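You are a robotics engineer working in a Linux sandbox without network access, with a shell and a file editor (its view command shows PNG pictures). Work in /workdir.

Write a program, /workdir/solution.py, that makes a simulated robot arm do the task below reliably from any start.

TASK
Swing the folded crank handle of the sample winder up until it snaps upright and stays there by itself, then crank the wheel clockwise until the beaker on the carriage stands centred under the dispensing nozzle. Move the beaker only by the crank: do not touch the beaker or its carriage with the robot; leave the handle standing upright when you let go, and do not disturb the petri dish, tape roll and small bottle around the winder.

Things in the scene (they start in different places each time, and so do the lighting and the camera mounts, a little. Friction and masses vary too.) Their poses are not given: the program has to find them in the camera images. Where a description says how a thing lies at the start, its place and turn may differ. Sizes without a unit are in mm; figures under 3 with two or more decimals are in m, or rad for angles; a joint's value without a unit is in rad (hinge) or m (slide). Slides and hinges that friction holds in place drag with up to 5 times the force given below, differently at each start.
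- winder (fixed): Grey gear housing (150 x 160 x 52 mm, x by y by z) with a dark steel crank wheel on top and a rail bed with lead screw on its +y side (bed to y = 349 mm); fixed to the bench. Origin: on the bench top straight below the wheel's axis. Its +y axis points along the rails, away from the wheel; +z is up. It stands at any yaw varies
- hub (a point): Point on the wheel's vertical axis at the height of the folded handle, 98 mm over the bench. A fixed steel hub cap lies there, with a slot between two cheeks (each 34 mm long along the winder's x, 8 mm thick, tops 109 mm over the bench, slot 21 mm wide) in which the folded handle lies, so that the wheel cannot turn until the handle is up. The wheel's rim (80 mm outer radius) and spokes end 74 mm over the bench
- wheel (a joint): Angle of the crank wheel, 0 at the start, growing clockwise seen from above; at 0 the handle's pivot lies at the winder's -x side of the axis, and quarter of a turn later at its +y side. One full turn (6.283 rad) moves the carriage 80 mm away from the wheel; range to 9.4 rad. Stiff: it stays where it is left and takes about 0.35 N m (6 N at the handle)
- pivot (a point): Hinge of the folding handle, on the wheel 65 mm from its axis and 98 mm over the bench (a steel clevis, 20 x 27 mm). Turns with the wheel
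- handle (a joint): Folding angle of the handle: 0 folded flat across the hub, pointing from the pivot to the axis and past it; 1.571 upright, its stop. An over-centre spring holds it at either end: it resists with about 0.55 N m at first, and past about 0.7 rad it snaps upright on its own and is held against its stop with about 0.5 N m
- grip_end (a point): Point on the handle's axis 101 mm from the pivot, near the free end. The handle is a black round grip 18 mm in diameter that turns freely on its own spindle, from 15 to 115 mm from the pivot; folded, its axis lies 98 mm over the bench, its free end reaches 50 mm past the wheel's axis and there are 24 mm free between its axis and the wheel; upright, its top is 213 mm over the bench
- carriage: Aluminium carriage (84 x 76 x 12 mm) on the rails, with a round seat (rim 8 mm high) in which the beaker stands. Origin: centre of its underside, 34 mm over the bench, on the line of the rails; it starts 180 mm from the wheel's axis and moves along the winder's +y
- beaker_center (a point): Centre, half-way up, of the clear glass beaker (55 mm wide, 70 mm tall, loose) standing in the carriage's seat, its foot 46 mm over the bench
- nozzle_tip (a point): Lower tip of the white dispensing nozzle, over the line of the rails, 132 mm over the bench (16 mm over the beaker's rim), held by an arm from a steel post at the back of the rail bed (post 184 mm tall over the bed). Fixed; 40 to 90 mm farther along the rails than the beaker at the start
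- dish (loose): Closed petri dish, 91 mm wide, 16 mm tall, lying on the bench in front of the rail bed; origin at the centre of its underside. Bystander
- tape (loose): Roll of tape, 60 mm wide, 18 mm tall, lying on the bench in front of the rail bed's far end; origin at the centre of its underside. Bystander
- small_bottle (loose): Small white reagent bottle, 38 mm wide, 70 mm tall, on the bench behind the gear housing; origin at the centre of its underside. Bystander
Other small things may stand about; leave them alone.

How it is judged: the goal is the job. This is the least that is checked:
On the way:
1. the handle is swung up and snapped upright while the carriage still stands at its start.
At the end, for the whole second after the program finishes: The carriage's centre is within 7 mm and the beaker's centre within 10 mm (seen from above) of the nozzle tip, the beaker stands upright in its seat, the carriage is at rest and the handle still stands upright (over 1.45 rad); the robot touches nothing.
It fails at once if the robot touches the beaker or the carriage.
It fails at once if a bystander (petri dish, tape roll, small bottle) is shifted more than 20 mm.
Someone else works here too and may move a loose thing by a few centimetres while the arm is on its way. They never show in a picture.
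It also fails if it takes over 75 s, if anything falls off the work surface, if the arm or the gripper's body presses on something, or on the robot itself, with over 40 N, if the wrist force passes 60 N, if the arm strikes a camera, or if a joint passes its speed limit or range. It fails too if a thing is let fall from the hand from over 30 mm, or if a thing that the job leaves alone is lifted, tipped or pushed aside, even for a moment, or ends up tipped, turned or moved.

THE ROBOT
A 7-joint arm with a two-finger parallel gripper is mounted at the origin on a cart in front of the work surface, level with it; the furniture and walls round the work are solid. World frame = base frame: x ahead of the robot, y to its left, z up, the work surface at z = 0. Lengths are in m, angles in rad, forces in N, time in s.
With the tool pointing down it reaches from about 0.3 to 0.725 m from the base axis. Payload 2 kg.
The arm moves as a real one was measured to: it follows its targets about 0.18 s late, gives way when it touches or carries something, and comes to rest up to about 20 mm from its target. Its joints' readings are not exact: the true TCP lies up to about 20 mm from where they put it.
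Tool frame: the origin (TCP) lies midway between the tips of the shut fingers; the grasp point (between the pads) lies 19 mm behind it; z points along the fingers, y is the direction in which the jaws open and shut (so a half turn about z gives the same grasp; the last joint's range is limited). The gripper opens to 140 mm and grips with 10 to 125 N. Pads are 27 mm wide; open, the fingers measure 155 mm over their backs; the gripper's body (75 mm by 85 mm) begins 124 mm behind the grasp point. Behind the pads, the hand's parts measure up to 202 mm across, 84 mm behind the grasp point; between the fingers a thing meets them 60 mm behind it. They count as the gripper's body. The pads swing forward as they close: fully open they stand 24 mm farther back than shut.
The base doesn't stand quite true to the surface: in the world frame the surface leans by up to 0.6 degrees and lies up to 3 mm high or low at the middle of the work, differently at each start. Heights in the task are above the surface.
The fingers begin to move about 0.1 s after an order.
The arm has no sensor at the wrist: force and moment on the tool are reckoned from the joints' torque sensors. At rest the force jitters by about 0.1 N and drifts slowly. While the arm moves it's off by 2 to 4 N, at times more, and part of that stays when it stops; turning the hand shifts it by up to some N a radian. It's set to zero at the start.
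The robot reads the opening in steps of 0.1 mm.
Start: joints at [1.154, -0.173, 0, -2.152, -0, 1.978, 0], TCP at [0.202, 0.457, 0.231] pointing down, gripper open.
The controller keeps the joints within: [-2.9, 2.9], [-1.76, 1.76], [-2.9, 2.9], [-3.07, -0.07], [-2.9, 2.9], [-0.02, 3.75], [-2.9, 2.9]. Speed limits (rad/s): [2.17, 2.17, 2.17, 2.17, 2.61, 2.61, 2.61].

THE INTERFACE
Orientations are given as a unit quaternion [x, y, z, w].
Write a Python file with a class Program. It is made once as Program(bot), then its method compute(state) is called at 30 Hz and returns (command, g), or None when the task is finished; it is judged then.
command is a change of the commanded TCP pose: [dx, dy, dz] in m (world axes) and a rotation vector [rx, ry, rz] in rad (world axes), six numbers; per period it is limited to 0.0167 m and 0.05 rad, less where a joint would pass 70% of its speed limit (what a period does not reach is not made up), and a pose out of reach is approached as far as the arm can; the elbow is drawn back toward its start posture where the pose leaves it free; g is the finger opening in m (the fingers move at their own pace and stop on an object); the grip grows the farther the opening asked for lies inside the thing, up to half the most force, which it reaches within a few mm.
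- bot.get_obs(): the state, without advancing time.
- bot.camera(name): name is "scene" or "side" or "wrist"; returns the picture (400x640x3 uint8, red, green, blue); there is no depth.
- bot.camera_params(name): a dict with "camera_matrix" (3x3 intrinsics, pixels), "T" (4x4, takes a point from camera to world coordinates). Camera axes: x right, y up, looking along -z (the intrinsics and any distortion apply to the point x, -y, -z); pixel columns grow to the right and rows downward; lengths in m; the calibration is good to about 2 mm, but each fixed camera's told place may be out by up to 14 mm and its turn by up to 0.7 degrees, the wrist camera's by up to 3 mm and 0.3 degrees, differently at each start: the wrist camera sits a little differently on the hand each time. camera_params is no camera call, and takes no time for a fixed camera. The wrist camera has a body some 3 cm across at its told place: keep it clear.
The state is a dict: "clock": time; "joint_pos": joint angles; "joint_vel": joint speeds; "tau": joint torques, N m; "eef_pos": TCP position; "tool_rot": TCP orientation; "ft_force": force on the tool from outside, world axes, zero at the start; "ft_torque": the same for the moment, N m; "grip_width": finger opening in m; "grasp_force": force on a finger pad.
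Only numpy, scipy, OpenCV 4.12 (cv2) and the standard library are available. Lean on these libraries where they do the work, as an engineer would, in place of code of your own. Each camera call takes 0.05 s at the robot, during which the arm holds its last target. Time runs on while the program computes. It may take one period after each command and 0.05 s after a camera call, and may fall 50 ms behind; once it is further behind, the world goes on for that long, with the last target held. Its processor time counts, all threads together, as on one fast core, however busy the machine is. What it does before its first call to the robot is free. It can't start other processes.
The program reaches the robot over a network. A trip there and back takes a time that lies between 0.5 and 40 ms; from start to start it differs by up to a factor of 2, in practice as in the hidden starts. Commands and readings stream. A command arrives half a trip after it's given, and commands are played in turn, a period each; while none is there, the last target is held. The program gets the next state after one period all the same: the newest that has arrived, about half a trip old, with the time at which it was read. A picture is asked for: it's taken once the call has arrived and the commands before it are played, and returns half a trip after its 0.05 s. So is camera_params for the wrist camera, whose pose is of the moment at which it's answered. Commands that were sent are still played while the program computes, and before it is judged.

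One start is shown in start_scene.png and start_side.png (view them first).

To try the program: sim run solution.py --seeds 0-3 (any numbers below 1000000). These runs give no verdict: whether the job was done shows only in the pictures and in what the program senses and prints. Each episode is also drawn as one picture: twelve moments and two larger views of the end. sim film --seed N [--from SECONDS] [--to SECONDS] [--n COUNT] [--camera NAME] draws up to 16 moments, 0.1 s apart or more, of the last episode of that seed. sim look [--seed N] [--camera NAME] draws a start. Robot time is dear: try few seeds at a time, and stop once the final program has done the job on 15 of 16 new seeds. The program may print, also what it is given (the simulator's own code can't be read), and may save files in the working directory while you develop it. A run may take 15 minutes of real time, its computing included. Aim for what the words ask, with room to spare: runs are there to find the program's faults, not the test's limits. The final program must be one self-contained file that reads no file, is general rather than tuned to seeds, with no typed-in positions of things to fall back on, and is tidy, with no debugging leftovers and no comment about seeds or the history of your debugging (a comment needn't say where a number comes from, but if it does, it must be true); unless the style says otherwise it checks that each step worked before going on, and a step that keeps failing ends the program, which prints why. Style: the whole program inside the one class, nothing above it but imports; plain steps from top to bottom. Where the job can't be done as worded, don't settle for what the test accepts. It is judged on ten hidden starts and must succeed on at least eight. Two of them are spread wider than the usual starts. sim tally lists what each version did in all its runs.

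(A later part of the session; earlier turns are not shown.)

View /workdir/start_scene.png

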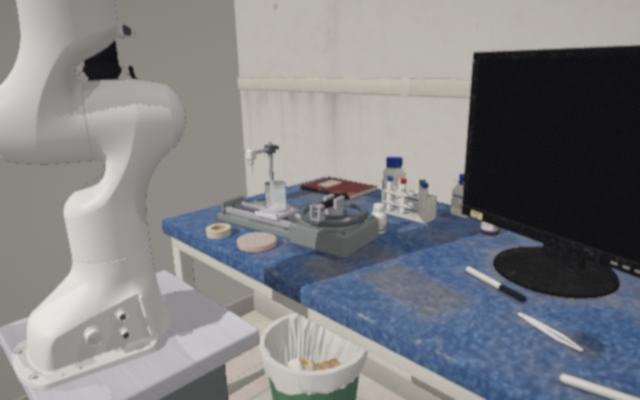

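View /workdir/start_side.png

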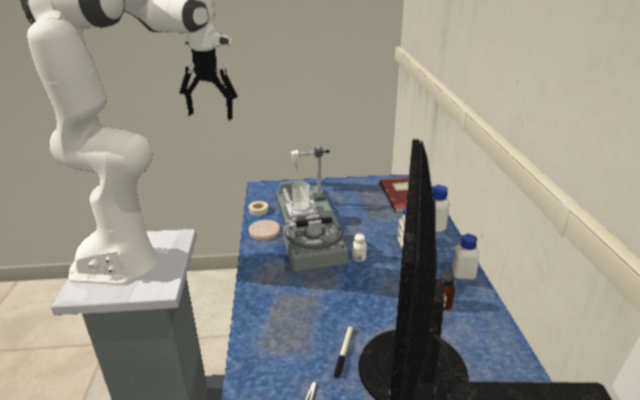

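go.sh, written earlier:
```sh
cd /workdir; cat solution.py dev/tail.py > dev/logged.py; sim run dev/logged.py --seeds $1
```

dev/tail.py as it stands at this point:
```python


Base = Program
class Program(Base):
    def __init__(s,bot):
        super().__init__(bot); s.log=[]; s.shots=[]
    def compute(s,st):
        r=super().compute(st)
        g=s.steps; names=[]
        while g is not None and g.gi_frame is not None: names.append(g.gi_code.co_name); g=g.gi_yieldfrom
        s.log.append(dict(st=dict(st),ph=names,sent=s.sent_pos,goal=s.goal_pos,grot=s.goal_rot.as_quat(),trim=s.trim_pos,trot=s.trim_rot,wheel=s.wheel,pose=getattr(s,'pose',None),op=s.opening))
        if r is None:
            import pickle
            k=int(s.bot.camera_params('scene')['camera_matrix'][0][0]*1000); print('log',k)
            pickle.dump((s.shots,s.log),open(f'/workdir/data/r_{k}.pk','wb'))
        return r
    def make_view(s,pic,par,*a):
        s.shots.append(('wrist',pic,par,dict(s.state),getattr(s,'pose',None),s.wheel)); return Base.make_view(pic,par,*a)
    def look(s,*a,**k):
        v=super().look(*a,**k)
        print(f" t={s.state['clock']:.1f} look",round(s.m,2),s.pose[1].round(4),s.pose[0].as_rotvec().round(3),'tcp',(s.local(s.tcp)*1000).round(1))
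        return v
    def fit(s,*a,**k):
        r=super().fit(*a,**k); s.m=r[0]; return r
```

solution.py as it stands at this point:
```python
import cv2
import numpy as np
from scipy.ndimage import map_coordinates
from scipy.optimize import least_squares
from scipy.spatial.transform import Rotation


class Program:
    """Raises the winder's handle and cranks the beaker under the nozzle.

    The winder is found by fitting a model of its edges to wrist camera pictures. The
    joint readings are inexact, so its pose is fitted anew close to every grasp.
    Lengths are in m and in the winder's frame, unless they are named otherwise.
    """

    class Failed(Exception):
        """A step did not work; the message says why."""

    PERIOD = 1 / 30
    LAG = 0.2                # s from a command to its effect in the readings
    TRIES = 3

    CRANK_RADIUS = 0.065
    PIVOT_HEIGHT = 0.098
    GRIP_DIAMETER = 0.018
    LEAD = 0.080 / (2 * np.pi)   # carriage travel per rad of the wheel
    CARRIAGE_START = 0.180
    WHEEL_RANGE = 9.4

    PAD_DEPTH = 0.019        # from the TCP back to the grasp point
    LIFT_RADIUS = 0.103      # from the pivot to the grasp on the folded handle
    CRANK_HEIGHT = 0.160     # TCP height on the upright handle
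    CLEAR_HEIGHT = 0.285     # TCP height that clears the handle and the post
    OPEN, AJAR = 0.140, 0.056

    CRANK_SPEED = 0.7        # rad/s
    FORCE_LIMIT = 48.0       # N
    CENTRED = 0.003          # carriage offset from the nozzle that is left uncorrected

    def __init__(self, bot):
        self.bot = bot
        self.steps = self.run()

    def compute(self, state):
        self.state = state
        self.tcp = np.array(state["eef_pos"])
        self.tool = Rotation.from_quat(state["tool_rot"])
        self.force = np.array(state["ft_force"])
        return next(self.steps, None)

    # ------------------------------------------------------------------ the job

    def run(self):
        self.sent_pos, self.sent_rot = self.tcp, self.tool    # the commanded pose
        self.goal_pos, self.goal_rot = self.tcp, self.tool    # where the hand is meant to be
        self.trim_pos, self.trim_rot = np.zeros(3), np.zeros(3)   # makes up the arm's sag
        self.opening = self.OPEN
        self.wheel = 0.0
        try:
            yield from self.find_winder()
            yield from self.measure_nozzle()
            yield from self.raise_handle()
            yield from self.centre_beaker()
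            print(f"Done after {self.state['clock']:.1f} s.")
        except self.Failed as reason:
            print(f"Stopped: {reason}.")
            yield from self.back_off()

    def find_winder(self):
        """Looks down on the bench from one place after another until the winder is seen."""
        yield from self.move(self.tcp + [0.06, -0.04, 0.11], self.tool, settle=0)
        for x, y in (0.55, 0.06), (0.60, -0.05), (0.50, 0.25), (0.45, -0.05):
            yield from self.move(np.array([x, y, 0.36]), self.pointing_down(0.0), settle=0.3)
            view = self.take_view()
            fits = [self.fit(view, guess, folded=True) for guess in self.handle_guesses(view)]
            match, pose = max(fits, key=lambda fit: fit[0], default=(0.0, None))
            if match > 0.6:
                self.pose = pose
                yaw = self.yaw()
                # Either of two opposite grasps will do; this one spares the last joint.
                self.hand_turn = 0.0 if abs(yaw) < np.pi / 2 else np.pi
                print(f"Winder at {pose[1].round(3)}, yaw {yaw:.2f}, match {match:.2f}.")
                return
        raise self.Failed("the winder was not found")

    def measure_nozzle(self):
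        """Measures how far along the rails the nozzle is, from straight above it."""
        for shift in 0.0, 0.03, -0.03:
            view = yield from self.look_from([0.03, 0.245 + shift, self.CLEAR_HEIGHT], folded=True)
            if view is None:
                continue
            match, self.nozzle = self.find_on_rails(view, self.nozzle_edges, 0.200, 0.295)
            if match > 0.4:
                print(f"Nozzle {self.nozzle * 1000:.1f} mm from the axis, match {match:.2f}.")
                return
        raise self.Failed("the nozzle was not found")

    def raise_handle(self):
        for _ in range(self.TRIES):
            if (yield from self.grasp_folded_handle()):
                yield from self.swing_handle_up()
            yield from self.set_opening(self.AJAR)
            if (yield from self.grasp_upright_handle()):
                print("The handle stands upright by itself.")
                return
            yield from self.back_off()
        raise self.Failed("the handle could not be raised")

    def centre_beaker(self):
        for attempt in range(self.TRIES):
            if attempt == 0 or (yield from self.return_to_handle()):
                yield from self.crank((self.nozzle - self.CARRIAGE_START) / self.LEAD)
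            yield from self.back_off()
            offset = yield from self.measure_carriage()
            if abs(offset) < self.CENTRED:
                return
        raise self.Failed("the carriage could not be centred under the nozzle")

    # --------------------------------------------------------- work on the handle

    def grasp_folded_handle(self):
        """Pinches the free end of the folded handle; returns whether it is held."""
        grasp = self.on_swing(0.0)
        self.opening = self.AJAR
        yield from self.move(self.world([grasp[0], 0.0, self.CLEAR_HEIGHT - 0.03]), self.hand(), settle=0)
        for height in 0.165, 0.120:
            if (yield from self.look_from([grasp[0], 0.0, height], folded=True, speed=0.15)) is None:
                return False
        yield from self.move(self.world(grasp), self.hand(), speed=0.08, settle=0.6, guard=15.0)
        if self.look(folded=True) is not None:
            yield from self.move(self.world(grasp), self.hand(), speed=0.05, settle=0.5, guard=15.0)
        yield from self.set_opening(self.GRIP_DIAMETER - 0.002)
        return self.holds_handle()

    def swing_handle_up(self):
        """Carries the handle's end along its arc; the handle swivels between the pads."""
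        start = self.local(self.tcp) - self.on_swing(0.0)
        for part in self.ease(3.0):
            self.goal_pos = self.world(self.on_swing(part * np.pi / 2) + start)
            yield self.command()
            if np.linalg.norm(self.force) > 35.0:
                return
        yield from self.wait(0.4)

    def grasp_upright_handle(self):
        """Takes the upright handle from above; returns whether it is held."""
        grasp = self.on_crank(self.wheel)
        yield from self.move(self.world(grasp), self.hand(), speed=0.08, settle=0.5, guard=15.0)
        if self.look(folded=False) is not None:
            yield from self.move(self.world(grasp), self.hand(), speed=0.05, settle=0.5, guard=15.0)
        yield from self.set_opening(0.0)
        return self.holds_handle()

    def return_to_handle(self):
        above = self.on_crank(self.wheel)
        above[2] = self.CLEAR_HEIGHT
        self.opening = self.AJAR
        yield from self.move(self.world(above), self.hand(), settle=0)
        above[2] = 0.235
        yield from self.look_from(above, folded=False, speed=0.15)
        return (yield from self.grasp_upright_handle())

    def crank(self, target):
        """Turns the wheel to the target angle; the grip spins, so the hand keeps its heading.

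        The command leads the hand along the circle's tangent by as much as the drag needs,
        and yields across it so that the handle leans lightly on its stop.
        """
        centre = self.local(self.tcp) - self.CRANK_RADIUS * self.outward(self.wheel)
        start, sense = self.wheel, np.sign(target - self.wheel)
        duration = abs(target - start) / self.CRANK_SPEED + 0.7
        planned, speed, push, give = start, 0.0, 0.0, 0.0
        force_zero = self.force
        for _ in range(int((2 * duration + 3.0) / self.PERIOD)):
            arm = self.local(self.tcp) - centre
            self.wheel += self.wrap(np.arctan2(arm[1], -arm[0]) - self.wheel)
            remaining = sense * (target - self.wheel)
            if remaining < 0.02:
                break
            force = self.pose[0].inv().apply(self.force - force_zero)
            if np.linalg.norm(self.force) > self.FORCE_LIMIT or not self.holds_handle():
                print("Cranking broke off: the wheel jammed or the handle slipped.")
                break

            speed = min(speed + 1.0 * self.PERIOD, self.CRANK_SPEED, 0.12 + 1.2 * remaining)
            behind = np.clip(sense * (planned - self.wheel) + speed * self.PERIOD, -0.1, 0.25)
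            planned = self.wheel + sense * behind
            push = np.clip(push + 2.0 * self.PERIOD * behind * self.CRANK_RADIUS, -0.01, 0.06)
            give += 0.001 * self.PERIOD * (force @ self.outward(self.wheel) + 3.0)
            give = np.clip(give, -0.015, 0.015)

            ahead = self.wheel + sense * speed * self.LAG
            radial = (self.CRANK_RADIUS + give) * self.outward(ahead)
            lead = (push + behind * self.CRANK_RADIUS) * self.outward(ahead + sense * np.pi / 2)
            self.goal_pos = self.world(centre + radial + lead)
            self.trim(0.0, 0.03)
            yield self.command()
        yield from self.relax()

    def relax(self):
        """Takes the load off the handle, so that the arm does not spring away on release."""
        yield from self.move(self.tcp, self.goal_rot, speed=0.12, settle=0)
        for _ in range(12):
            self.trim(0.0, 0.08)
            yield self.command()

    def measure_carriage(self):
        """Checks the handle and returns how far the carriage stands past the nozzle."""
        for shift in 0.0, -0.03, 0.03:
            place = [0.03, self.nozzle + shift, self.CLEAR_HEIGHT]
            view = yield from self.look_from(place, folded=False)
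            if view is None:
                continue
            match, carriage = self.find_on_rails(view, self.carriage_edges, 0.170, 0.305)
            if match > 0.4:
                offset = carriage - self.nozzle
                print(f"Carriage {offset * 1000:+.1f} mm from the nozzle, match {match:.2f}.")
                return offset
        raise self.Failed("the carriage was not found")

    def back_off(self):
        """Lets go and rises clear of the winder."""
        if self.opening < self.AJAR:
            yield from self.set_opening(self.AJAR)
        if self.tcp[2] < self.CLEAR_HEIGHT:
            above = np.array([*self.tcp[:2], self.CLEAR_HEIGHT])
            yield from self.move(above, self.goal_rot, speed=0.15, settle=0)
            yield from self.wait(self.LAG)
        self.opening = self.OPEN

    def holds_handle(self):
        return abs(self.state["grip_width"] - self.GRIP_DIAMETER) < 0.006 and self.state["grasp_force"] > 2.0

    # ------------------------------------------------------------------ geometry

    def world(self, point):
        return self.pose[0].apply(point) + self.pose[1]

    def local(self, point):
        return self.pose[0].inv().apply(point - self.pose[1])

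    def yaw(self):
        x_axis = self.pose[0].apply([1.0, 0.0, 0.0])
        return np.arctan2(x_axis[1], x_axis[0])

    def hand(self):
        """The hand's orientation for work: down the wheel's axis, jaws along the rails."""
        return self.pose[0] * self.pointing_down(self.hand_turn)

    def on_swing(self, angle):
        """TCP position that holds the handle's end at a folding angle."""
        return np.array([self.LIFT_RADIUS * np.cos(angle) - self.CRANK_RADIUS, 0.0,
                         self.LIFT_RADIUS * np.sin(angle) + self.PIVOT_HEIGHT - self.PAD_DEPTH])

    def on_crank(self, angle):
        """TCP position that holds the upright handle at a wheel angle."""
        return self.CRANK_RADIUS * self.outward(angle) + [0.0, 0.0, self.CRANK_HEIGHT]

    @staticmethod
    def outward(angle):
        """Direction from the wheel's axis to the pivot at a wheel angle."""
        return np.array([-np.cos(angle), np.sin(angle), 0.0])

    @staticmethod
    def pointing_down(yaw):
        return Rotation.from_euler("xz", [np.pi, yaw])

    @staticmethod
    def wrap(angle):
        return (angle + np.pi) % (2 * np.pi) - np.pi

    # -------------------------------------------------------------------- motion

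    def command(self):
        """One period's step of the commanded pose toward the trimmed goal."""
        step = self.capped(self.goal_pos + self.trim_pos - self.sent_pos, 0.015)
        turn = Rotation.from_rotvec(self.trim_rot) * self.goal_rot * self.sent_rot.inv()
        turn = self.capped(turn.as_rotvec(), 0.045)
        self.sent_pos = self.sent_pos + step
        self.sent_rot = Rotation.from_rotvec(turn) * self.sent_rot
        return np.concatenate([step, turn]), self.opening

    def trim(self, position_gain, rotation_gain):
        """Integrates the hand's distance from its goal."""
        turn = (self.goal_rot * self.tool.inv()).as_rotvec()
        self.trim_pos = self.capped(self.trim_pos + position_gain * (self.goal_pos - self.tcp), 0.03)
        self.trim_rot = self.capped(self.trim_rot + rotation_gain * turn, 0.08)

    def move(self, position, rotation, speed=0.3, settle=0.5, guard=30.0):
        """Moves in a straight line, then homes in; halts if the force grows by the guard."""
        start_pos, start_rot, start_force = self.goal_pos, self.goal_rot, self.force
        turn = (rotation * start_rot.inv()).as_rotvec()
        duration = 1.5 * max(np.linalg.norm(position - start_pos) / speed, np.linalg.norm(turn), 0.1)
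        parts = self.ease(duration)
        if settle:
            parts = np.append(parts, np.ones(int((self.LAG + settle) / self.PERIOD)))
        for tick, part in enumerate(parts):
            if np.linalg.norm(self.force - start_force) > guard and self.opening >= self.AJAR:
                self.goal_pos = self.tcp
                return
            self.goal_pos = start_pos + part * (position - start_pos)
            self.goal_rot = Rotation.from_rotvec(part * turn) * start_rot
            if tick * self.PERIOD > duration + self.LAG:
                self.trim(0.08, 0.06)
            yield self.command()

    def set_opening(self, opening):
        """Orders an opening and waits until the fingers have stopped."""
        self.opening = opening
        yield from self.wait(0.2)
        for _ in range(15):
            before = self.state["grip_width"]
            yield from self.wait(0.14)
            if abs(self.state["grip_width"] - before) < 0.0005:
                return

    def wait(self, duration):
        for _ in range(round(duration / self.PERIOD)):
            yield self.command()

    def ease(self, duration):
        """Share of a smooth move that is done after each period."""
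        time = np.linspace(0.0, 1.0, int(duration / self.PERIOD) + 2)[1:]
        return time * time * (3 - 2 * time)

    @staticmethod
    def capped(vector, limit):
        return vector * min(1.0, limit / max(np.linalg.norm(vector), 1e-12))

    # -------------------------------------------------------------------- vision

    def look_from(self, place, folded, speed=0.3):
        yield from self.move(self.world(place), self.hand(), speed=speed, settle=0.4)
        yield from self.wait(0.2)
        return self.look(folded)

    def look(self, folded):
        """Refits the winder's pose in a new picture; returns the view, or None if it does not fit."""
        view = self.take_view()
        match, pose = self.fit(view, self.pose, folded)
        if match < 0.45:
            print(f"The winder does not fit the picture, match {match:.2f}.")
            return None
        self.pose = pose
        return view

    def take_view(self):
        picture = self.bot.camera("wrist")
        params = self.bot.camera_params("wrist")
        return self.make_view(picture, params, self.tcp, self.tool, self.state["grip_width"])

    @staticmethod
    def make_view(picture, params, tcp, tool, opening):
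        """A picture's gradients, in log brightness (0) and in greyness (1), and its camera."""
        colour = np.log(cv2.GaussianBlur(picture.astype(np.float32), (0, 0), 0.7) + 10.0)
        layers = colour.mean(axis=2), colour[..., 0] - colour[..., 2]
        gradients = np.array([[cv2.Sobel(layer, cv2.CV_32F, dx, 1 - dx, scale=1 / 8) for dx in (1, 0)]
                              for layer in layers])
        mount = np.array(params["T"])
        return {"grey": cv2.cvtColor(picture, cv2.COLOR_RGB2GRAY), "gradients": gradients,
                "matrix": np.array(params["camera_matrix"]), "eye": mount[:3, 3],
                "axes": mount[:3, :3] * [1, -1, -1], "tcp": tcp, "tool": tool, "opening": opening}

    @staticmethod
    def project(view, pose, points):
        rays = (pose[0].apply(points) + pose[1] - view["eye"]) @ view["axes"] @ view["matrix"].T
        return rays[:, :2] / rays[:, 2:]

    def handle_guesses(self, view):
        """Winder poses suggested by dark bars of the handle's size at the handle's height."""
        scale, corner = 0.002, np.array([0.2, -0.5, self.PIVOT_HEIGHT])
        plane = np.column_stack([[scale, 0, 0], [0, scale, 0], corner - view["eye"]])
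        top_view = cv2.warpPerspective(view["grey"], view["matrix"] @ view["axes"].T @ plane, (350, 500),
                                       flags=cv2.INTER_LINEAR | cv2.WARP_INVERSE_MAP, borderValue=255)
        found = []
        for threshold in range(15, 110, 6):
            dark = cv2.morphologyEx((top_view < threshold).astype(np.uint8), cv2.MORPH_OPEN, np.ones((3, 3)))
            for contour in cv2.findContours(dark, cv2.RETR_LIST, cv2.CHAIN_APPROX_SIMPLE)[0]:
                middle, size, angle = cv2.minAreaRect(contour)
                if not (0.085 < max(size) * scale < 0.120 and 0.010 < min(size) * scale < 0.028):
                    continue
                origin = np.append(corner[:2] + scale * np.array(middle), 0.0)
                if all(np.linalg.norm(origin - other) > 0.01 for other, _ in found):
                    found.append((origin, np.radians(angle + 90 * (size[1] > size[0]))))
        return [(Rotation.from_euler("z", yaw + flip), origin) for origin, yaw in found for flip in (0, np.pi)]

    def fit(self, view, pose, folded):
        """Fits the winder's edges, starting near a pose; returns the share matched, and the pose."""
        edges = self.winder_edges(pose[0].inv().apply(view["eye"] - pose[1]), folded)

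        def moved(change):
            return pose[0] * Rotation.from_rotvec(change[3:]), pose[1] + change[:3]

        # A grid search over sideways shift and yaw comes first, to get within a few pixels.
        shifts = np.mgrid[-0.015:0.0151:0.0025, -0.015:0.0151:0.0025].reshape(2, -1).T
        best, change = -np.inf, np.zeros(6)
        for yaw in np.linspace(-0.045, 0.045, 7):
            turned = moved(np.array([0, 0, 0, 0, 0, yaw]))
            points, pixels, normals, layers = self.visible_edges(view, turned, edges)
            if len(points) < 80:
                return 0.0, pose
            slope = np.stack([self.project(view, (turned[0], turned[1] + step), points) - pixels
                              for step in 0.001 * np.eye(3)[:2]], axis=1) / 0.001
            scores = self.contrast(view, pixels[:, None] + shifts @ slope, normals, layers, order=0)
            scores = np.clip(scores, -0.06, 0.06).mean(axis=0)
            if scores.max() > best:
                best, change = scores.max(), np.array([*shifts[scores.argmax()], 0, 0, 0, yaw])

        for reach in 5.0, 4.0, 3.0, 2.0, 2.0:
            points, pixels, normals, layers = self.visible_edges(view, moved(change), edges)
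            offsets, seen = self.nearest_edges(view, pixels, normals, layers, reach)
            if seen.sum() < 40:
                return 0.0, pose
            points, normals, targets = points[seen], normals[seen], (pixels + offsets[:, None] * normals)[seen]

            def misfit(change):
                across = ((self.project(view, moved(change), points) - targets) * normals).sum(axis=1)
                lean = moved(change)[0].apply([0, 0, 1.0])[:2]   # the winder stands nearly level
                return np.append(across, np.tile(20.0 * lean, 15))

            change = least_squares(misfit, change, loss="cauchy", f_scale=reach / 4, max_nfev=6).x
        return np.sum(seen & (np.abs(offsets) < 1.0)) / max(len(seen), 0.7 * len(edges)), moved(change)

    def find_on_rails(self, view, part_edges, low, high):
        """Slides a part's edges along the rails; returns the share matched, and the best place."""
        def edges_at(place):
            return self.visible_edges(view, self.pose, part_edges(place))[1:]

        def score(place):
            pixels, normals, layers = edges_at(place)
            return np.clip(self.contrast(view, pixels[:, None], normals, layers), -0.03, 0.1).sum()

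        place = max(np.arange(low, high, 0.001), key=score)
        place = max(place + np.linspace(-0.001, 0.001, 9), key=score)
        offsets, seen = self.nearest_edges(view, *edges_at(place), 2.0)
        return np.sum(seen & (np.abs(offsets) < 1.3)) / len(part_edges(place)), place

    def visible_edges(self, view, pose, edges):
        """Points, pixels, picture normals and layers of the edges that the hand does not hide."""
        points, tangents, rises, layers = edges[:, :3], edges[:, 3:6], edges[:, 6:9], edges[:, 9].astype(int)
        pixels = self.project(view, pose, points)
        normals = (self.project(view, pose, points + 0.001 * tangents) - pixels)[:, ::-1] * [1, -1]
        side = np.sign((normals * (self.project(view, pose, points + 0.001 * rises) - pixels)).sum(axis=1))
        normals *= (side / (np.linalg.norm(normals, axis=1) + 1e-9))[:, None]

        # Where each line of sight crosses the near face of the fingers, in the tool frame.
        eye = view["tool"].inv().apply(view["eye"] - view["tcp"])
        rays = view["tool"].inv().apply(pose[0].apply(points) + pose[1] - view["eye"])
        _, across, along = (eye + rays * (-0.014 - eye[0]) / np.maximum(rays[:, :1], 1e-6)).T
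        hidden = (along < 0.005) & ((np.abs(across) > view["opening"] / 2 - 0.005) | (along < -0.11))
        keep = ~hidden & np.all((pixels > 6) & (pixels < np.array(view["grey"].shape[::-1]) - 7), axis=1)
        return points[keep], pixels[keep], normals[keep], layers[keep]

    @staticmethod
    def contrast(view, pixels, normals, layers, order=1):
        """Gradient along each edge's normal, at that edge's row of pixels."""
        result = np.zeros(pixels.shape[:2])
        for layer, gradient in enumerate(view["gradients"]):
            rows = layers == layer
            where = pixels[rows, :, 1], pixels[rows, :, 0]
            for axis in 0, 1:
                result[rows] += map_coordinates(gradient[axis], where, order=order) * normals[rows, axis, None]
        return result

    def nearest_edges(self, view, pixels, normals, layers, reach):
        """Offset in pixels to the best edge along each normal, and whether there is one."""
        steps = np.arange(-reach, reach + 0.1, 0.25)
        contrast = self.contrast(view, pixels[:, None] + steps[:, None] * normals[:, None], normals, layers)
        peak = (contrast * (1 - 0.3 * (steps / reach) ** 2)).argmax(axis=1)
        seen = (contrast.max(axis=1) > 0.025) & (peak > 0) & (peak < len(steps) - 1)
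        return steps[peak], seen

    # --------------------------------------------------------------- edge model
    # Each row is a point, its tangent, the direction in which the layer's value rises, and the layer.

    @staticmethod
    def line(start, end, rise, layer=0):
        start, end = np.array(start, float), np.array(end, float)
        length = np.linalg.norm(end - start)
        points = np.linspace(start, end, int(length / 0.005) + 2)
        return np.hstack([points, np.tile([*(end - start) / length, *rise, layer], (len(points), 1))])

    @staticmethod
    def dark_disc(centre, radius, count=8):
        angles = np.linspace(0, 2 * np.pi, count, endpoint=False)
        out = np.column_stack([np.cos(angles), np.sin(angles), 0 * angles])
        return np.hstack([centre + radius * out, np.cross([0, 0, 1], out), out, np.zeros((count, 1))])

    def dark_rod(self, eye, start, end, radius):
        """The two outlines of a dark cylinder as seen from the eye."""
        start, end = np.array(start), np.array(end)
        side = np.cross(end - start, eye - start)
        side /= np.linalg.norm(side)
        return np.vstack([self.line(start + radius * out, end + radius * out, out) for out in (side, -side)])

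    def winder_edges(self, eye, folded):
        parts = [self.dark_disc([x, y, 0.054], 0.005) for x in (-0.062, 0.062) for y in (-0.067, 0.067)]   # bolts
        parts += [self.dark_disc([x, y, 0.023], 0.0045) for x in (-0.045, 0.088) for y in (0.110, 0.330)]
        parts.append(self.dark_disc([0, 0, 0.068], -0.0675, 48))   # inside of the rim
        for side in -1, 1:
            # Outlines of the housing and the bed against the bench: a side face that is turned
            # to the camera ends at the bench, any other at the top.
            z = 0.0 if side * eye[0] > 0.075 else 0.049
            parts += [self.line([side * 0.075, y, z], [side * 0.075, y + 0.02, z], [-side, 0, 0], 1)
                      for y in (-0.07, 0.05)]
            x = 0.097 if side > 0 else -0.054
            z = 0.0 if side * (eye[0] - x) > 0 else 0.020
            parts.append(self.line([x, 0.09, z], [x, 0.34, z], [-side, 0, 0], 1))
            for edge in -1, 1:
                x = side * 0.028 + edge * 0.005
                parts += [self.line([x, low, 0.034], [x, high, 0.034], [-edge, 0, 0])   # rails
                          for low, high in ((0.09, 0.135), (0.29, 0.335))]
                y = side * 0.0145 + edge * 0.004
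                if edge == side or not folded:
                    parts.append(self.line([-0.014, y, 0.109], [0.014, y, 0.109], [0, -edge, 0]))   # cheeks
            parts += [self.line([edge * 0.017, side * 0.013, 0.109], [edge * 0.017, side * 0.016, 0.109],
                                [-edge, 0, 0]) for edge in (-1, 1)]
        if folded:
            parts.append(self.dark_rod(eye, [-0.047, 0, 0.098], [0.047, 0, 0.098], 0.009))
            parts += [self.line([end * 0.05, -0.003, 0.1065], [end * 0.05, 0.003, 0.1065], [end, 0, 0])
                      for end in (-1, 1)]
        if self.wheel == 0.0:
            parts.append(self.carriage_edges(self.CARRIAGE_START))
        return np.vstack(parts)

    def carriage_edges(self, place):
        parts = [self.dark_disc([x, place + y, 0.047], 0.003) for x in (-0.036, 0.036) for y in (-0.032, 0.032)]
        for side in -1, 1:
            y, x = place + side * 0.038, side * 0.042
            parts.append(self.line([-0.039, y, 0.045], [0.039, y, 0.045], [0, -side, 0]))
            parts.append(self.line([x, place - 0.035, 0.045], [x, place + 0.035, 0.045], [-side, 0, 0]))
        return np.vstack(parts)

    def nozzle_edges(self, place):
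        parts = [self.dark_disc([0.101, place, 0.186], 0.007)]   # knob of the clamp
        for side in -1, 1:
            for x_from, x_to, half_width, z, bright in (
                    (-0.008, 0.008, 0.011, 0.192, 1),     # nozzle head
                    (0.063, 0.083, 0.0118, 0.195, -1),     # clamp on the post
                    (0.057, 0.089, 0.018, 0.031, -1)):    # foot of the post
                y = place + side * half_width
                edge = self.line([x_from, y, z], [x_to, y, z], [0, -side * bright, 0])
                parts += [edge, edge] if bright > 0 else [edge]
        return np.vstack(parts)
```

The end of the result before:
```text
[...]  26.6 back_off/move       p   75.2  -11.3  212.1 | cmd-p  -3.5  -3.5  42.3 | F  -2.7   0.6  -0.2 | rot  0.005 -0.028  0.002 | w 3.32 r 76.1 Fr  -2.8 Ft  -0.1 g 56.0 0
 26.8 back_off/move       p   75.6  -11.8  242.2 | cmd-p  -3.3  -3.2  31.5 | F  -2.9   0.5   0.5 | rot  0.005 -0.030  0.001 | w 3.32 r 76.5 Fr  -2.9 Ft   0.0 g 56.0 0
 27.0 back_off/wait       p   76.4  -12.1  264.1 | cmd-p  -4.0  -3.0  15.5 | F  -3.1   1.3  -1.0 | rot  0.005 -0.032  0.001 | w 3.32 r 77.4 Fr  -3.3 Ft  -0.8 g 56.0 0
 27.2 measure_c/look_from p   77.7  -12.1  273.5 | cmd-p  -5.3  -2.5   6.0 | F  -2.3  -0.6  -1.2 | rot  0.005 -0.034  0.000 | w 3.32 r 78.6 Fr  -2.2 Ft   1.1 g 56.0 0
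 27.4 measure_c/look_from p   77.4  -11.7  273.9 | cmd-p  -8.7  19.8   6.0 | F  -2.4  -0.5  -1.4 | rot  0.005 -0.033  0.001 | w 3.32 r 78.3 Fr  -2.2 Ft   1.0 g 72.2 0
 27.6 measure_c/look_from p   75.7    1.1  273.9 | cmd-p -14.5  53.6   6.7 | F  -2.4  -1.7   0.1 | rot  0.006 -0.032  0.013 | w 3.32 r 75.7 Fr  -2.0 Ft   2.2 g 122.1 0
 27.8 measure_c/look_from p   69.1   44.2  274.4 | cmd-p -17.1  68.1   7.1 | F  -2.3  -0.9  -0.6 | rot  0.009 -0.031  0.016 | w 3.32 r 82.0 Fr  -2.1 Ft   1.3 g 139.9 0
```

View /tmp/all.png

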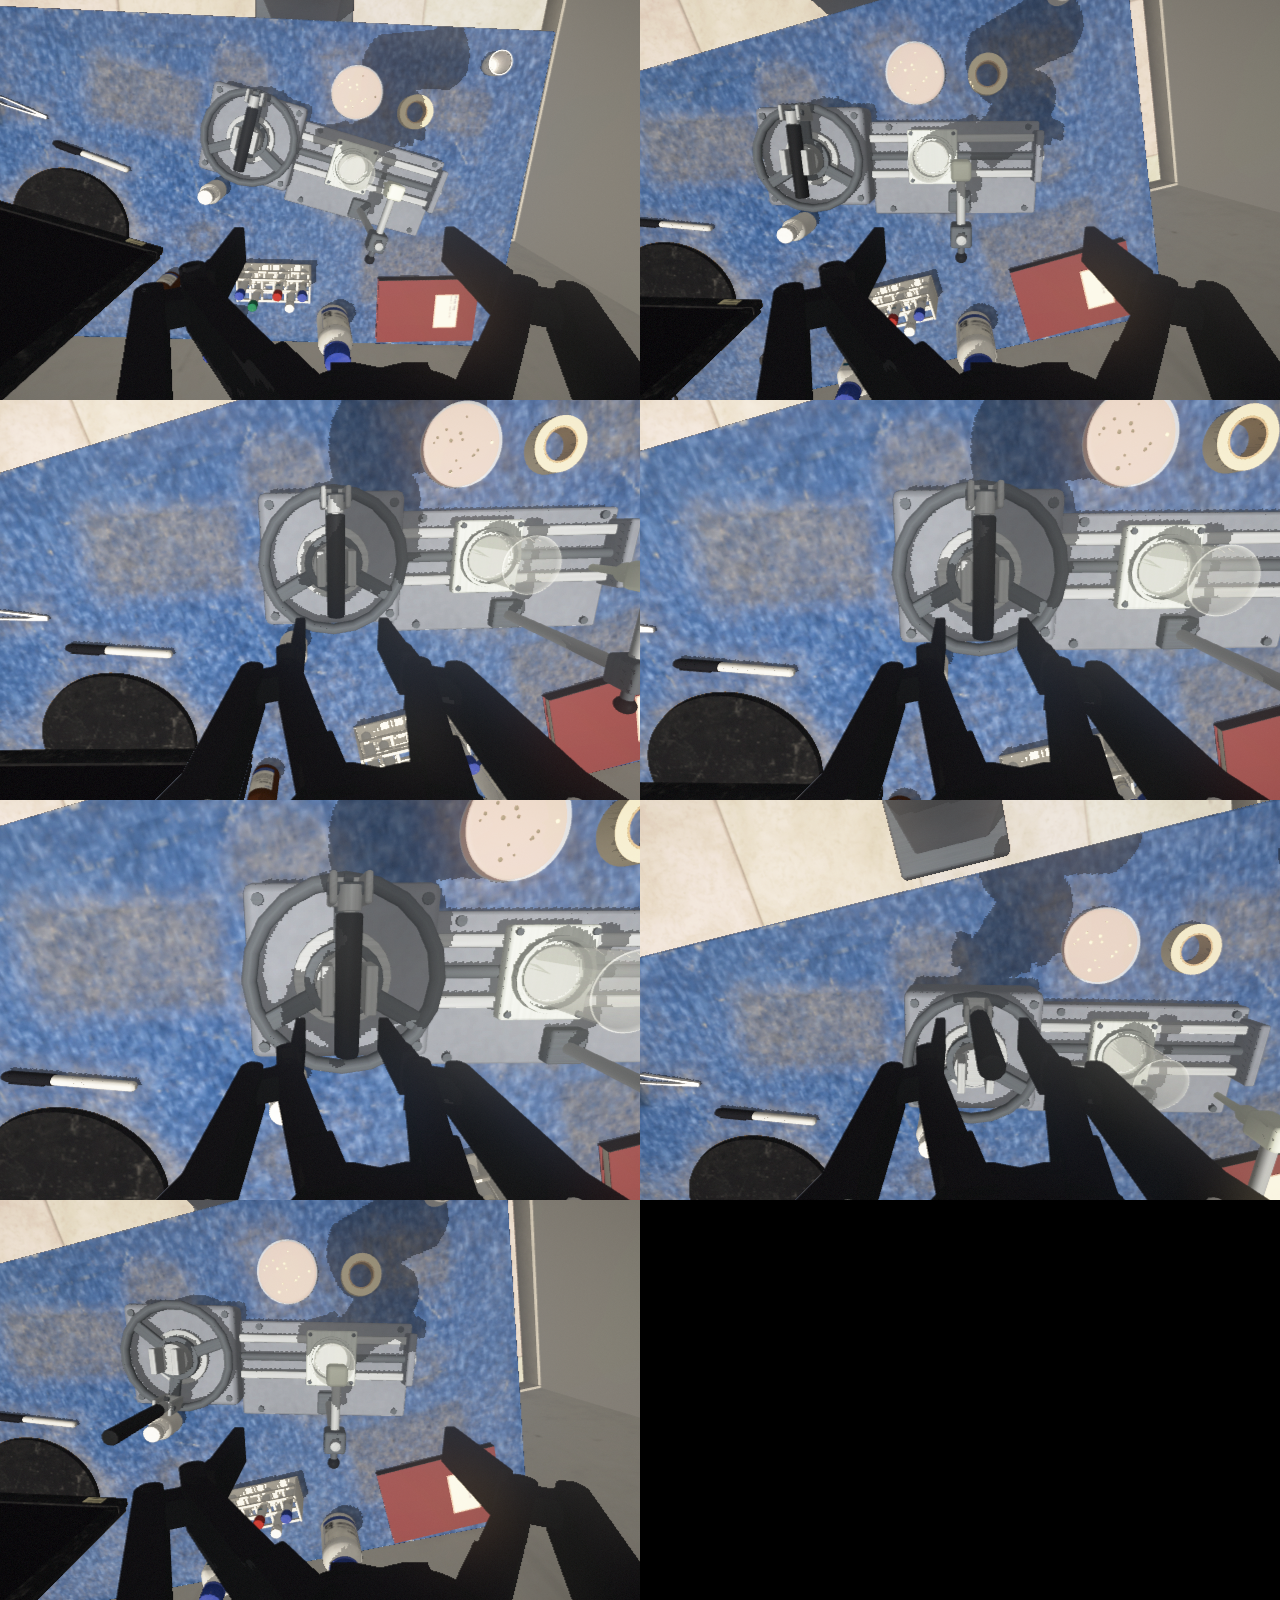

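```bash
cd /workdir; python3 - <<'E'
s=open('solution.py').read()
a=s.index("    # ------------------------------------------------------------------ the job")
b=s.index("    # ------------------------------------------------------------------ geometry")
s=s[:a]+'''    # ------------------------------------------------------------------- the job

    def run(self):
        self.sent_pos, self.sent_rot = self.tcp, self.tool        # the commanded pose
        self.goal_pos, self.goal_rot = self.tcp, self.tool        # where the hand is meant to be
        self.trim_pos, self.trim_rot = np.zeros(3), np.zeros(3)   # makes up for the arm's sag
        self.opening = self.OPEN
        self.wheel = 0.0
        try:
            yield from self.find_winder()
            yield from self.raise_handle()
            yield from self.centre_beaker()
            print(f"Done after {self.state['clock']:.1f} s.")
        except self.Failed as reason:
            print(f"Stopped: {reason}.")
            yield from self.back_off()

    def find_winder(self):
        """Looks down on the bench from one place after another until the winder is seen."""
        yield from self.move(self.tcp + [0.06, -0.04, 0.11], self.tool, settle=0)
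        for x, y in (0.55, 0.06), (0.57, -0.04), (0.52, 0.25), (0.45, -0.04):
            yield from self.move(np.array([x, y, 0.36]), self.pointing_down(0.0), settle=0.3)
            view = self.take_view()
            fits = [self.fit(view, guess, folded=True) for guess in self.handle_guesses(view)]
            match, self.pose = max(fits, key=lambda fit: fit[0], default=(0.0, None))
            if match > 0.6:
                yaw = self.pose[0].as_euler("ZYX")[0]
                # The opposite grasp does as well, and is taken where the last joint would run out.
                self.hand_turn = 0.0 if abs(yaw) < 2.2 else np.pi
                print(f"Winder at {self.pose[1].round(3)}, yaw {yaw:.2f}, match {match:.2f}.")
                return
        raise self.Failed("the winder was not found")

    def raise_handle(self):
        for _ in range(self.TRIES):
            if (yield from self.grasp_folded_handle()):
                yield from self.swing_handle_up()
            yield from self.back_off()
            yield from self.inspect()
            if self.handle_stands:
                return
        raise self.Failed("the handle could not be raised")

    def centre_beaker(self):
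        for _ in range(self.TRIES):
            if (yield from self.grasp_upright_handle()):
                yield from self.crank(self.wheel + (self.nozzle - self.carriage) / self.LEAD)
            yield from self.back_off()
            yield from self.inspect()
            if not self.handle_stands:
                raise self.Failed("the handle is no longer seen standing upright")
            if abs(self.nozzle - self.carriage) < self.CENTRED:
                return
        raise self.Failed("the carriage could not be centred under the nozzle")

    # --------------------------------------------------------------------- steps

    def inspect(self):
        """From above the nozzle, measures the nozzle and the carriage and checks the handle."""
        for along in 0.245, 0.215, 0.275:
            view = yield from self.look_from(along, self.CLEAR_HEIGHT)
            if view is None:
                continue
            nozzle_match, self.nozzle = self.find_part(view, self.nozzle_edges, 0.195, 0.300)
            carriage_match, self.carriage = self.find_part(view, self.carriage_edges, 0.170, 0.305)
            if min(nozzle_match, carriage_match) < 0.4:
                continue

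            # The lead screw ties the wheel to the carriage; the handle is sought near that angle.
            eye = self.local(view["eye"])
            arc = self.CRANK_RADIUS * (self.carriage - self.CARRIAGE_START) / self.LEAD
            handle_match, arc = self.find_part(view, lambda arc: self.upright_handle_edges(eye, arc),
                                               arc - 0.012, arc + 0.012)
            self.handle_stands = handle_match > 0.4
            if self.handle_stands:
                self.wheel = arc / self.CRANK_RADIUS
            print(f"Nozzle at {self.nozzle * 1000:.1f} mm, carriage at {self.carriage * 1000:.1f} mm, "
                  f"handle {'upright' if self.handle_stands else 'not upright'} "
                  f"(matches {nozzle_match:.2f}, {carriage_match:.2f}, {handle_match:.2f}).")
            return
        raise self.Failed("the nozzle and the carriage could not be measured")

    def grasp_folded_handle(self):
        """Pinches the free end of the folded handle; returns whether it is held."""
        self.opening = self.AJAR
        yield from self.move(self.world([0.04, 0.0, self.CLEAR_HEIGHT]), self.hand(), settle=0)
        for height in 0.175, 0.125:
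            if (yield from self.look_from(0.0, height, folded=True, speed=0.15)) is None:
                return False
        # The pads are too long to clear the cheeks by much, so the last approach is straight down.
        grasp = self.on_swing(0.0)
        yield from self.move(self.world([*grasp[:2], 0.125]), self.hand(), settle=0.2)
        if not (yield from self.move(self.world(grasp), self.hand(), speed=0.08, settle=0.7, guard=12.0)):
            return False
        yield from self.set_opening(self.GRIP_DIAMETER - 0.0025)   # lightly, so that it can swivel
        return self.holds_handle()

    def swing_handle_up(self):
        """Carries the handle's end along its arc; the handle swivels between the pads."""
        offset = self.local(self.tcp) - self.on_swing(0.0)
        for part in self.ease(3.0):
            if np.linalg.norm(self.force) > 35.0:
                print("The handle resists too much.")
                yield from self.relax()
                return
            self.goal_pos = self.world(self.on_swing(part * np.pi / 2) + offset)
            yield self.command()
        yield from self.wait(0.4)

    def grasp_upright_handle(self):
        """Takes the upright handle from above; returns whether it is held."""
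        if (yield from self.look_from(0.0, self.CLEAR_HEIGHT - 0.02)) is None:
            return False
        self.opening = self.AJAR
        grasp = self.CRANK_RADIUS * self.outward(self.wheel) + [0.0, 0.0, self.CRANK_HEIGHT]
        yield from self.move(self.world([*grasp[:2], 0.24]), self.hand(), speed=0.2, settle=0.4)
        if not (yield from self.move(self.world(grasp), self.hand(), speed=0.12, settle=0.7, guard=12.0)):
            return False
        self.unloaded_force = self.force
        yield from self.set_opening(0.0)
        return self.holds_handle()

    def crank(self, target):
        """Turns the wheel to the target angle; the grip spins, so the hand keeps its heading.

        The arm is soft: the command leads the hand along the circle's tangent by as much as the
        drag needs, and yields across it so that the handle leans lightly outward, on its stop.
        """
        centre = self.local(self.tcp) - self.CRANK_RADIUS * self.outward(self.wheel)
        sense = np.sign(target - self.wheel)
        planned, speed, actual_speed, push, give = self.wheel, 0.0, 0.0, 0.0, 0.0
        deadline = self.state["clock"] + 1.5 * abs(target - self.wheel) / self.CRANK_SPEED + 6.0
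        while sense * (target - self.wheel) > 0.02:
            if not self.holds_handle():
                print("The handle slipped out of the hand.")
                break
            if np.linalg.norm(self.force) > self.FORCE_LIMIT or self.state["clock"] > deadline:
                print("The wheel resists too much.")
                break

            arm = self.local(self.tcp) - centre
            turned = self.wrap(np.arctan2(arm[1], -arm[0]) - self.wheel)
            self.wheel += turned
            actual_speed += 0.2 * (turned / self.PERIOD - actual_speed)

            speed = min(speed + self.PERIOD, self.CRANK_SPEED, 0.12 + 1.2 * abs(target - self.wheel))
            behind = np.clip(sense * (planned - self.wheel) + speed * self.PERIOD, -0.15, 0.25)
            planned = self.wheel + sense * behind
            push = np.clip(push + 1.5 * self.PERIOD * behind * self.CRANK_RADIUS, -0.01, 0.09)
            lean = (self.unloaded_force - self.force) @ self.pose[0].apply(self.outward(self.wheel))
            give = np.clip(give + 0.002 * self.PERIOD * (self.LEAN_FORCE - lean), -0.03, 0.03)

            ahead = self.wheel + actual_speed * self.LAG
            radial = (self.CRANK_RADIUS + give) * self.outward(ahead)
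            lead = (push + behind * self.CRANK_RADIUS) * self.outward(ahead + sense * np.pi / 2)
            self.goal_pos = self.world(centre + radial + lead)
            self.trim(0.0, 0.03)
            yield self.command()
        yield from self.relax()

    def relax(self):
        """Takes the load off the handle, so that the arm does not spring away on release."""
        yield from self.move(self.tcp, self.goal_rot, speed=0.15, settle=0, guard=np.inf)
        for _ in range(15):
            self.trim(0.0, 0.06)
            yield self.command()

    def back_off(self):
        """Lets go and rises clear of the winder."""
        if self.opening < self.AJAR:
            yield from self.set_opening(self.AJAR)
        if self.tcp[2] < self.CLEAR_HEIGHT:
            above = np.array([*self.tcp[:2], self.CLEAR_HEIGHT])
            yield from self.move(above, self.goal_rot, speed=0.15, settle=0)
            yield from self.wait(self.LAG)
        self.opening = self.OPEN

    def holds_handle(self):
        return abs(self.state["grip_width"] - self.GRIP_DIAMETER) < 0.006 and self.state["grasp_force"] > 2.0

'''+s[b:]
def cut(s,x,y): 
    a=s.index(x); b=s.index(y,a); return s[:a]+s[b:]
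def rep(s,x,y):
    assert s.count(x)==1,x; return s.replace(x,y)
s=cut(s,"    def yaw(self)","    def hand(self)")
s=cut(s,"    def on_crank(","    @staticmethod\n    def outward")
s=rep(s,"    WHEEL_RANGE = 9.4\n","")
s=rep(s,"    FORCE_LIMIT = 48.0       # N\n","    LEAN_FORCE = 3.0         # N, outward on the handle while cranking\n    FORCE_LIMIT = 50.0       # N\n")
s=rep(s,"turn, 0.08)","turn, 0.12)")
s=rep(s,'then homes in; halts if the force grows by the guard."""','then homes in; halts and returns False if it meets resistance."""')
s=rep(s," > guard and self.opening >= self.AJAR:\n                self.goal_pos = self.tcp\n                return\n"," > guard:\n                print(\"The hand met resistance.\")\n                self.goal_pos = self.tcp\n                return False\n")
s=rep(s,"self.trim(0.08, 0.06)\n            yield self.command()\n","self.trim(0.08, 0.06)\n            yield self.command()\n        return True\n")
a=s.index("    def look_from"); b=s.index("    def take_view")
s=s[:a]+'''    def look_from(self, along, height, folded=False, speed=0.3):
        """Refits the winder's pose from above a place on the line of the rails.

        Returns the view, or None if the hand did not get there or the winder does not fit.
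        """
        place = self.world([0.0, along, height]) + self.hand().apply([0.038, 0.0, 0.0])
        if not (yield from self.move(place, self.hand(), speed=speed, settle=0.4, guard=15.0)):
            return None
        yield from self.wait(self.LAG)
        view = self.take_view()
        match, pose = self.fit(view, self.pose, folded)
        if match < 0.5:
            print(f"The winder does not fit the picture, match {match:.2f}.")
            return None
        self.pose = pose
        return view

'''+s[b:]
s=rep(s,"def find_on_rails(","def find_part(")
s=rep(s,"Slides a part's edges along the rails;","Slides a part's edges along its track;")
s+='''
    def upright_handle_edges(self, eye, arc):
        """The standing handle, after it has travelled an arc length round the wheel's axis."""
        foot = self.CRANK_RADIUS * self.outward(arc / self.CRANK_RADIUS)
        return self.dark_rod(eye, foot + [0, 0, 0.120], foot + [0, 0, 0.210], self.GRIP_DIAMETER / 2)
'''
s=rep(s,"        # The pads are too long to clear the cheeks by much, so the last approach is straight down.\n","        # The pads pass close by the cheeks, so the last approach is straight down.\n")
open('solution.py','w').write(s)
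t=open('dev/tail.py').read()
t=t.replace("def look(s,*a,**k):\n        v=super().look(*a,**k)","def look_from(s,*a,**k):\n        v=yield from super().look_from(*a,**k)")
open('dev/tail.py','w').write(t)
E
sed -i 's/find_on_rails/find_part/g' dev/vis.py; sh dev/go.sh 2-4
```

```text
seed 2: ran (39.54 s, 0.62 s of it while the program computed)
  peaks (forces smoothed over 0.04 s; joint_speed as a share of its limit): {'wrist_N': 13.28, 'joint_speed': 0.31}
  printed:
    Winder at [ 0.51  -0.1    0.003], yaw -0.16, match 0.86.
     t=6.7 look 0.9 [ 5.102e-01 -1.005e-01 -2.000e-04] [-0.006 -0.018 -0.143] tcp [ 37.4  -1.8 180.1]
     t=8.2 look 0.83 [ 5.101e-01 -9.870e-02  2.000e-04] [-0.005 -0.018 -0.142] tcp [ 39.   -2.2 122.7]
     t=18.4 look 0.85 [ 0.5117 -0.099   0.0032] [-0.001 -0.023 -0.15 ] tcp [ 36.  246.5 282.2]
    Nozzle at 253.8 mm, carriage at 180.5 mm, handle upright (matches 0.77, 0.96, 0.90).
     t=20.7 look 0.91 [ 0.5104 -0.1031  0.0008] [-0.013 -0.023 -0.148] tcp [ 4.020e+01 -2.000e-01  2.676e+02]
     t=38.0 look 0.87 [ 0.5117 -0.099   0.0027] [ 0.001 -0.024 -0.15 ] tcp [ 40.1 244.7 278.9]
    Nozzle at 253.8 mm, carriage at 255.8 mm, handle upright (matches 0.66, 0.91, 0.88).
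    Done after 38.0 s.
    log 448186
seed 3: ran (50.1 s, 0.97 s of it while the program computed)
  peaks (forces smoothed over 0.04 s; joint_speed as a share of its limit): {'wrist_N': 13.48, 'joint_speed': 0.33}
  printed:
    Winder at [ 0.501 -0.143  0.004], yaw -0.43, match 0.88.
     t=6.9 look 0.9 [ 5.001e-01 -1.420e-01 -3.000e-04] [-0.01  -0.027 -0.424] tcp [ 37.4  -2.6 181.6]
     t=8.5 look 0.87 [ 5.000e-01 -1.401e-01  1.000e-04] [-0.01  -0.025 -0.422] tcp [ 38.9  -2.1 122.4]
     t=18.7 look 0.87 [ 0.502  -0.1416  0.0034] [-0.004 -0.033 -0.43 ] tcp [ 35.4 248.3 281.5]
    Nozzle at 227.0 mm, carriage at 180.8 mm, handle upright (matches 0.98, 0.90, 0.85).
     t=21.0 look 0.87 [ 0.5    -0.1447  0.0007] [-0.012 -0.03  -0.428] tcp [ 39.7   1.6 267.6]
     t=36.6 look 0.92 [ 0.5027 -0.142   0.0028] [-0.001 -0.037 -0.428] tcp [ 41.3 241.3 280.5]
    Nozzle at 225.8 mm, carriage at 229.3 mm, handle upright (matches 0.45, 0.95, 0.90).
     t=38.9 look 0.84 [ 0.5001 -0.1449  0.0007] [-0.015 -0.035 -0.427] tcp [4.070e+01 2.000e-01 2.667e+02]
     t=48.5 look 0.92 [ 0.5025 -0.142   0.0032] [-0.003 -0.038 -0.427] tcp [ 37.8 244.8 280.3]
    Nozzle at 225.5 mm, carriage at 223.3 mm, handle not upright (matches 0.45, 0.94, 0.35).
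    Stopped: the handle is no longer seen standing upright.
    log 448186
seed 4: ran (39.03 s, 0.78 s of it while the program computed)
  peaks (forces smoothed over 0.04 s; joint_speed as a share of its limit): {'wrist_N': 13.77, 'joint_speed': 0.47}
  printed:
    Winder at [0.587 0.031 0.003], yaw -0.18, match 0.89.
     t=6.3 look 0.92 [0.5845 0.0337 0.0026] [-0.014 -0.017 -0.168] tcp [ 41.3  -3.9 175.7]
     t=7.8 look 0.9 [0.5838 0.0353 0.0027] [-0.013 -0.015 -0.166] tcp [ 38.8   0.5 123.3]
     t=18.0 look 0.87 [0.5864 0.0341 0.0059] [-0.008 -0.024 -0.176] tcp [ 38.2 245.5 282.8]
    Nozzle at 249.0 mm, carriage at 180.5 mm, handle upright (matches 0.86, 0.98, 0.95).
     t=20.4 look 0.91 [0.5856 0.0308 0.0022] [-0.014 -0.022 -0.17 ] tcp [ 39.2   1.7 268.2]
     t=37.5 look 0.89 [0.5861 0.0338 0.0055] [-0.008 -0.024 -0.176] tcp [ 43.1 243.7 280.4]
    Nozzle at 250.0 mm, carriage at 250.8 mm, handle upright (matches 0.70, 0.97, 0.72).
    Done after 37.5 s.
    log 448186
seed 2 drawn, picture: /workdir/pics/film_7_2.png
seed 3 drawn, picture: /workdir/pics/film_7_3.png
seed 4 drawn, picture: /workdir/pics/film_7_4.png
3 run
```

View /workdir/pics/film_7_3.png

```bash
cd /workdir; mv data/r_448186.pk data/r_s4.pk; sed -i "s/k=int(s.bot.camera_params('scene')\['camera_matrix'\]\[0\]\[0\]\*1000)/k=int(abs(s.bot.camera_params('scene')['T'][0][3])*1e6)/" dev/tail.py; sed -i 's/^Base = Program/np.set_printoptions(suppress=True)\nBase = Program/' dev/tail.py; sh dev/go.sh 3 | tail -8
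```

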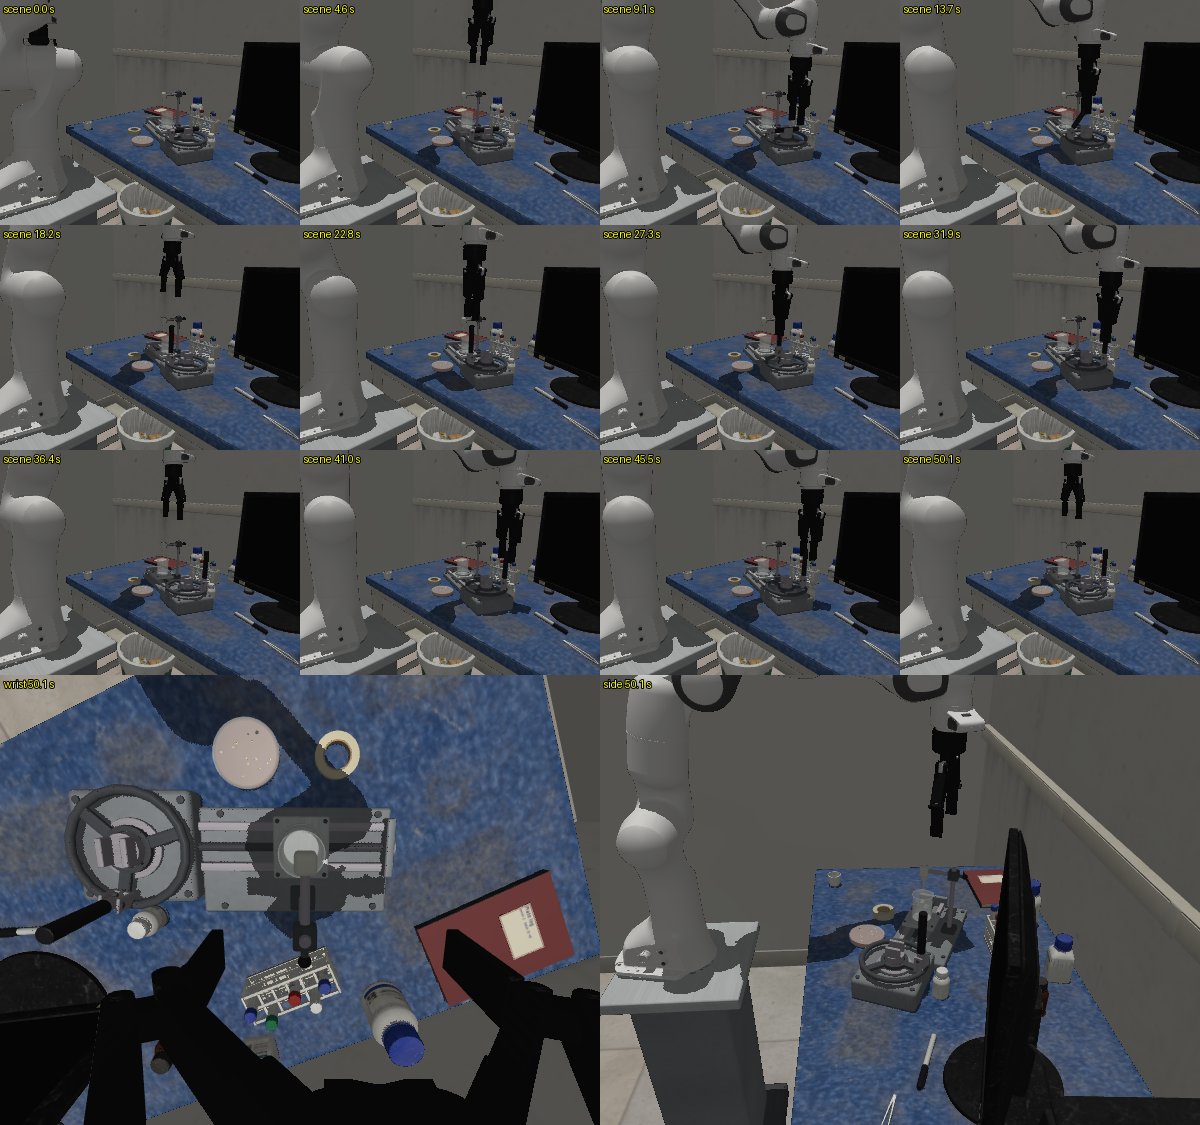

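```text
    Nozzle at 225.8 mm, carriage at 229.3 mm, handle upright (matches 0.45, 0.96, 0.50).
     t=39.0 look 0.84 [ 0.5001 -0.1448  0.0008] [-0.015 -0.035 -0.427] tcp [ 40.4   0.  266.5]
     t=48.5 look 0.92 [ 0.5024 -0.1419  0.0034] [-0.003 -0.037 -0.428] tcp [ 37.7 244.8 280.4]
    Nozzle at 227.0 mm, carriage at 223.0 mm, handle not upright (matches 0.62, 0.95, 0.20).
    Stopped: the handle is no longer seen standing upright.
    log 213774
seed 3 drawn, picture: /workdir/pics/film_8_3.png
1 run
```

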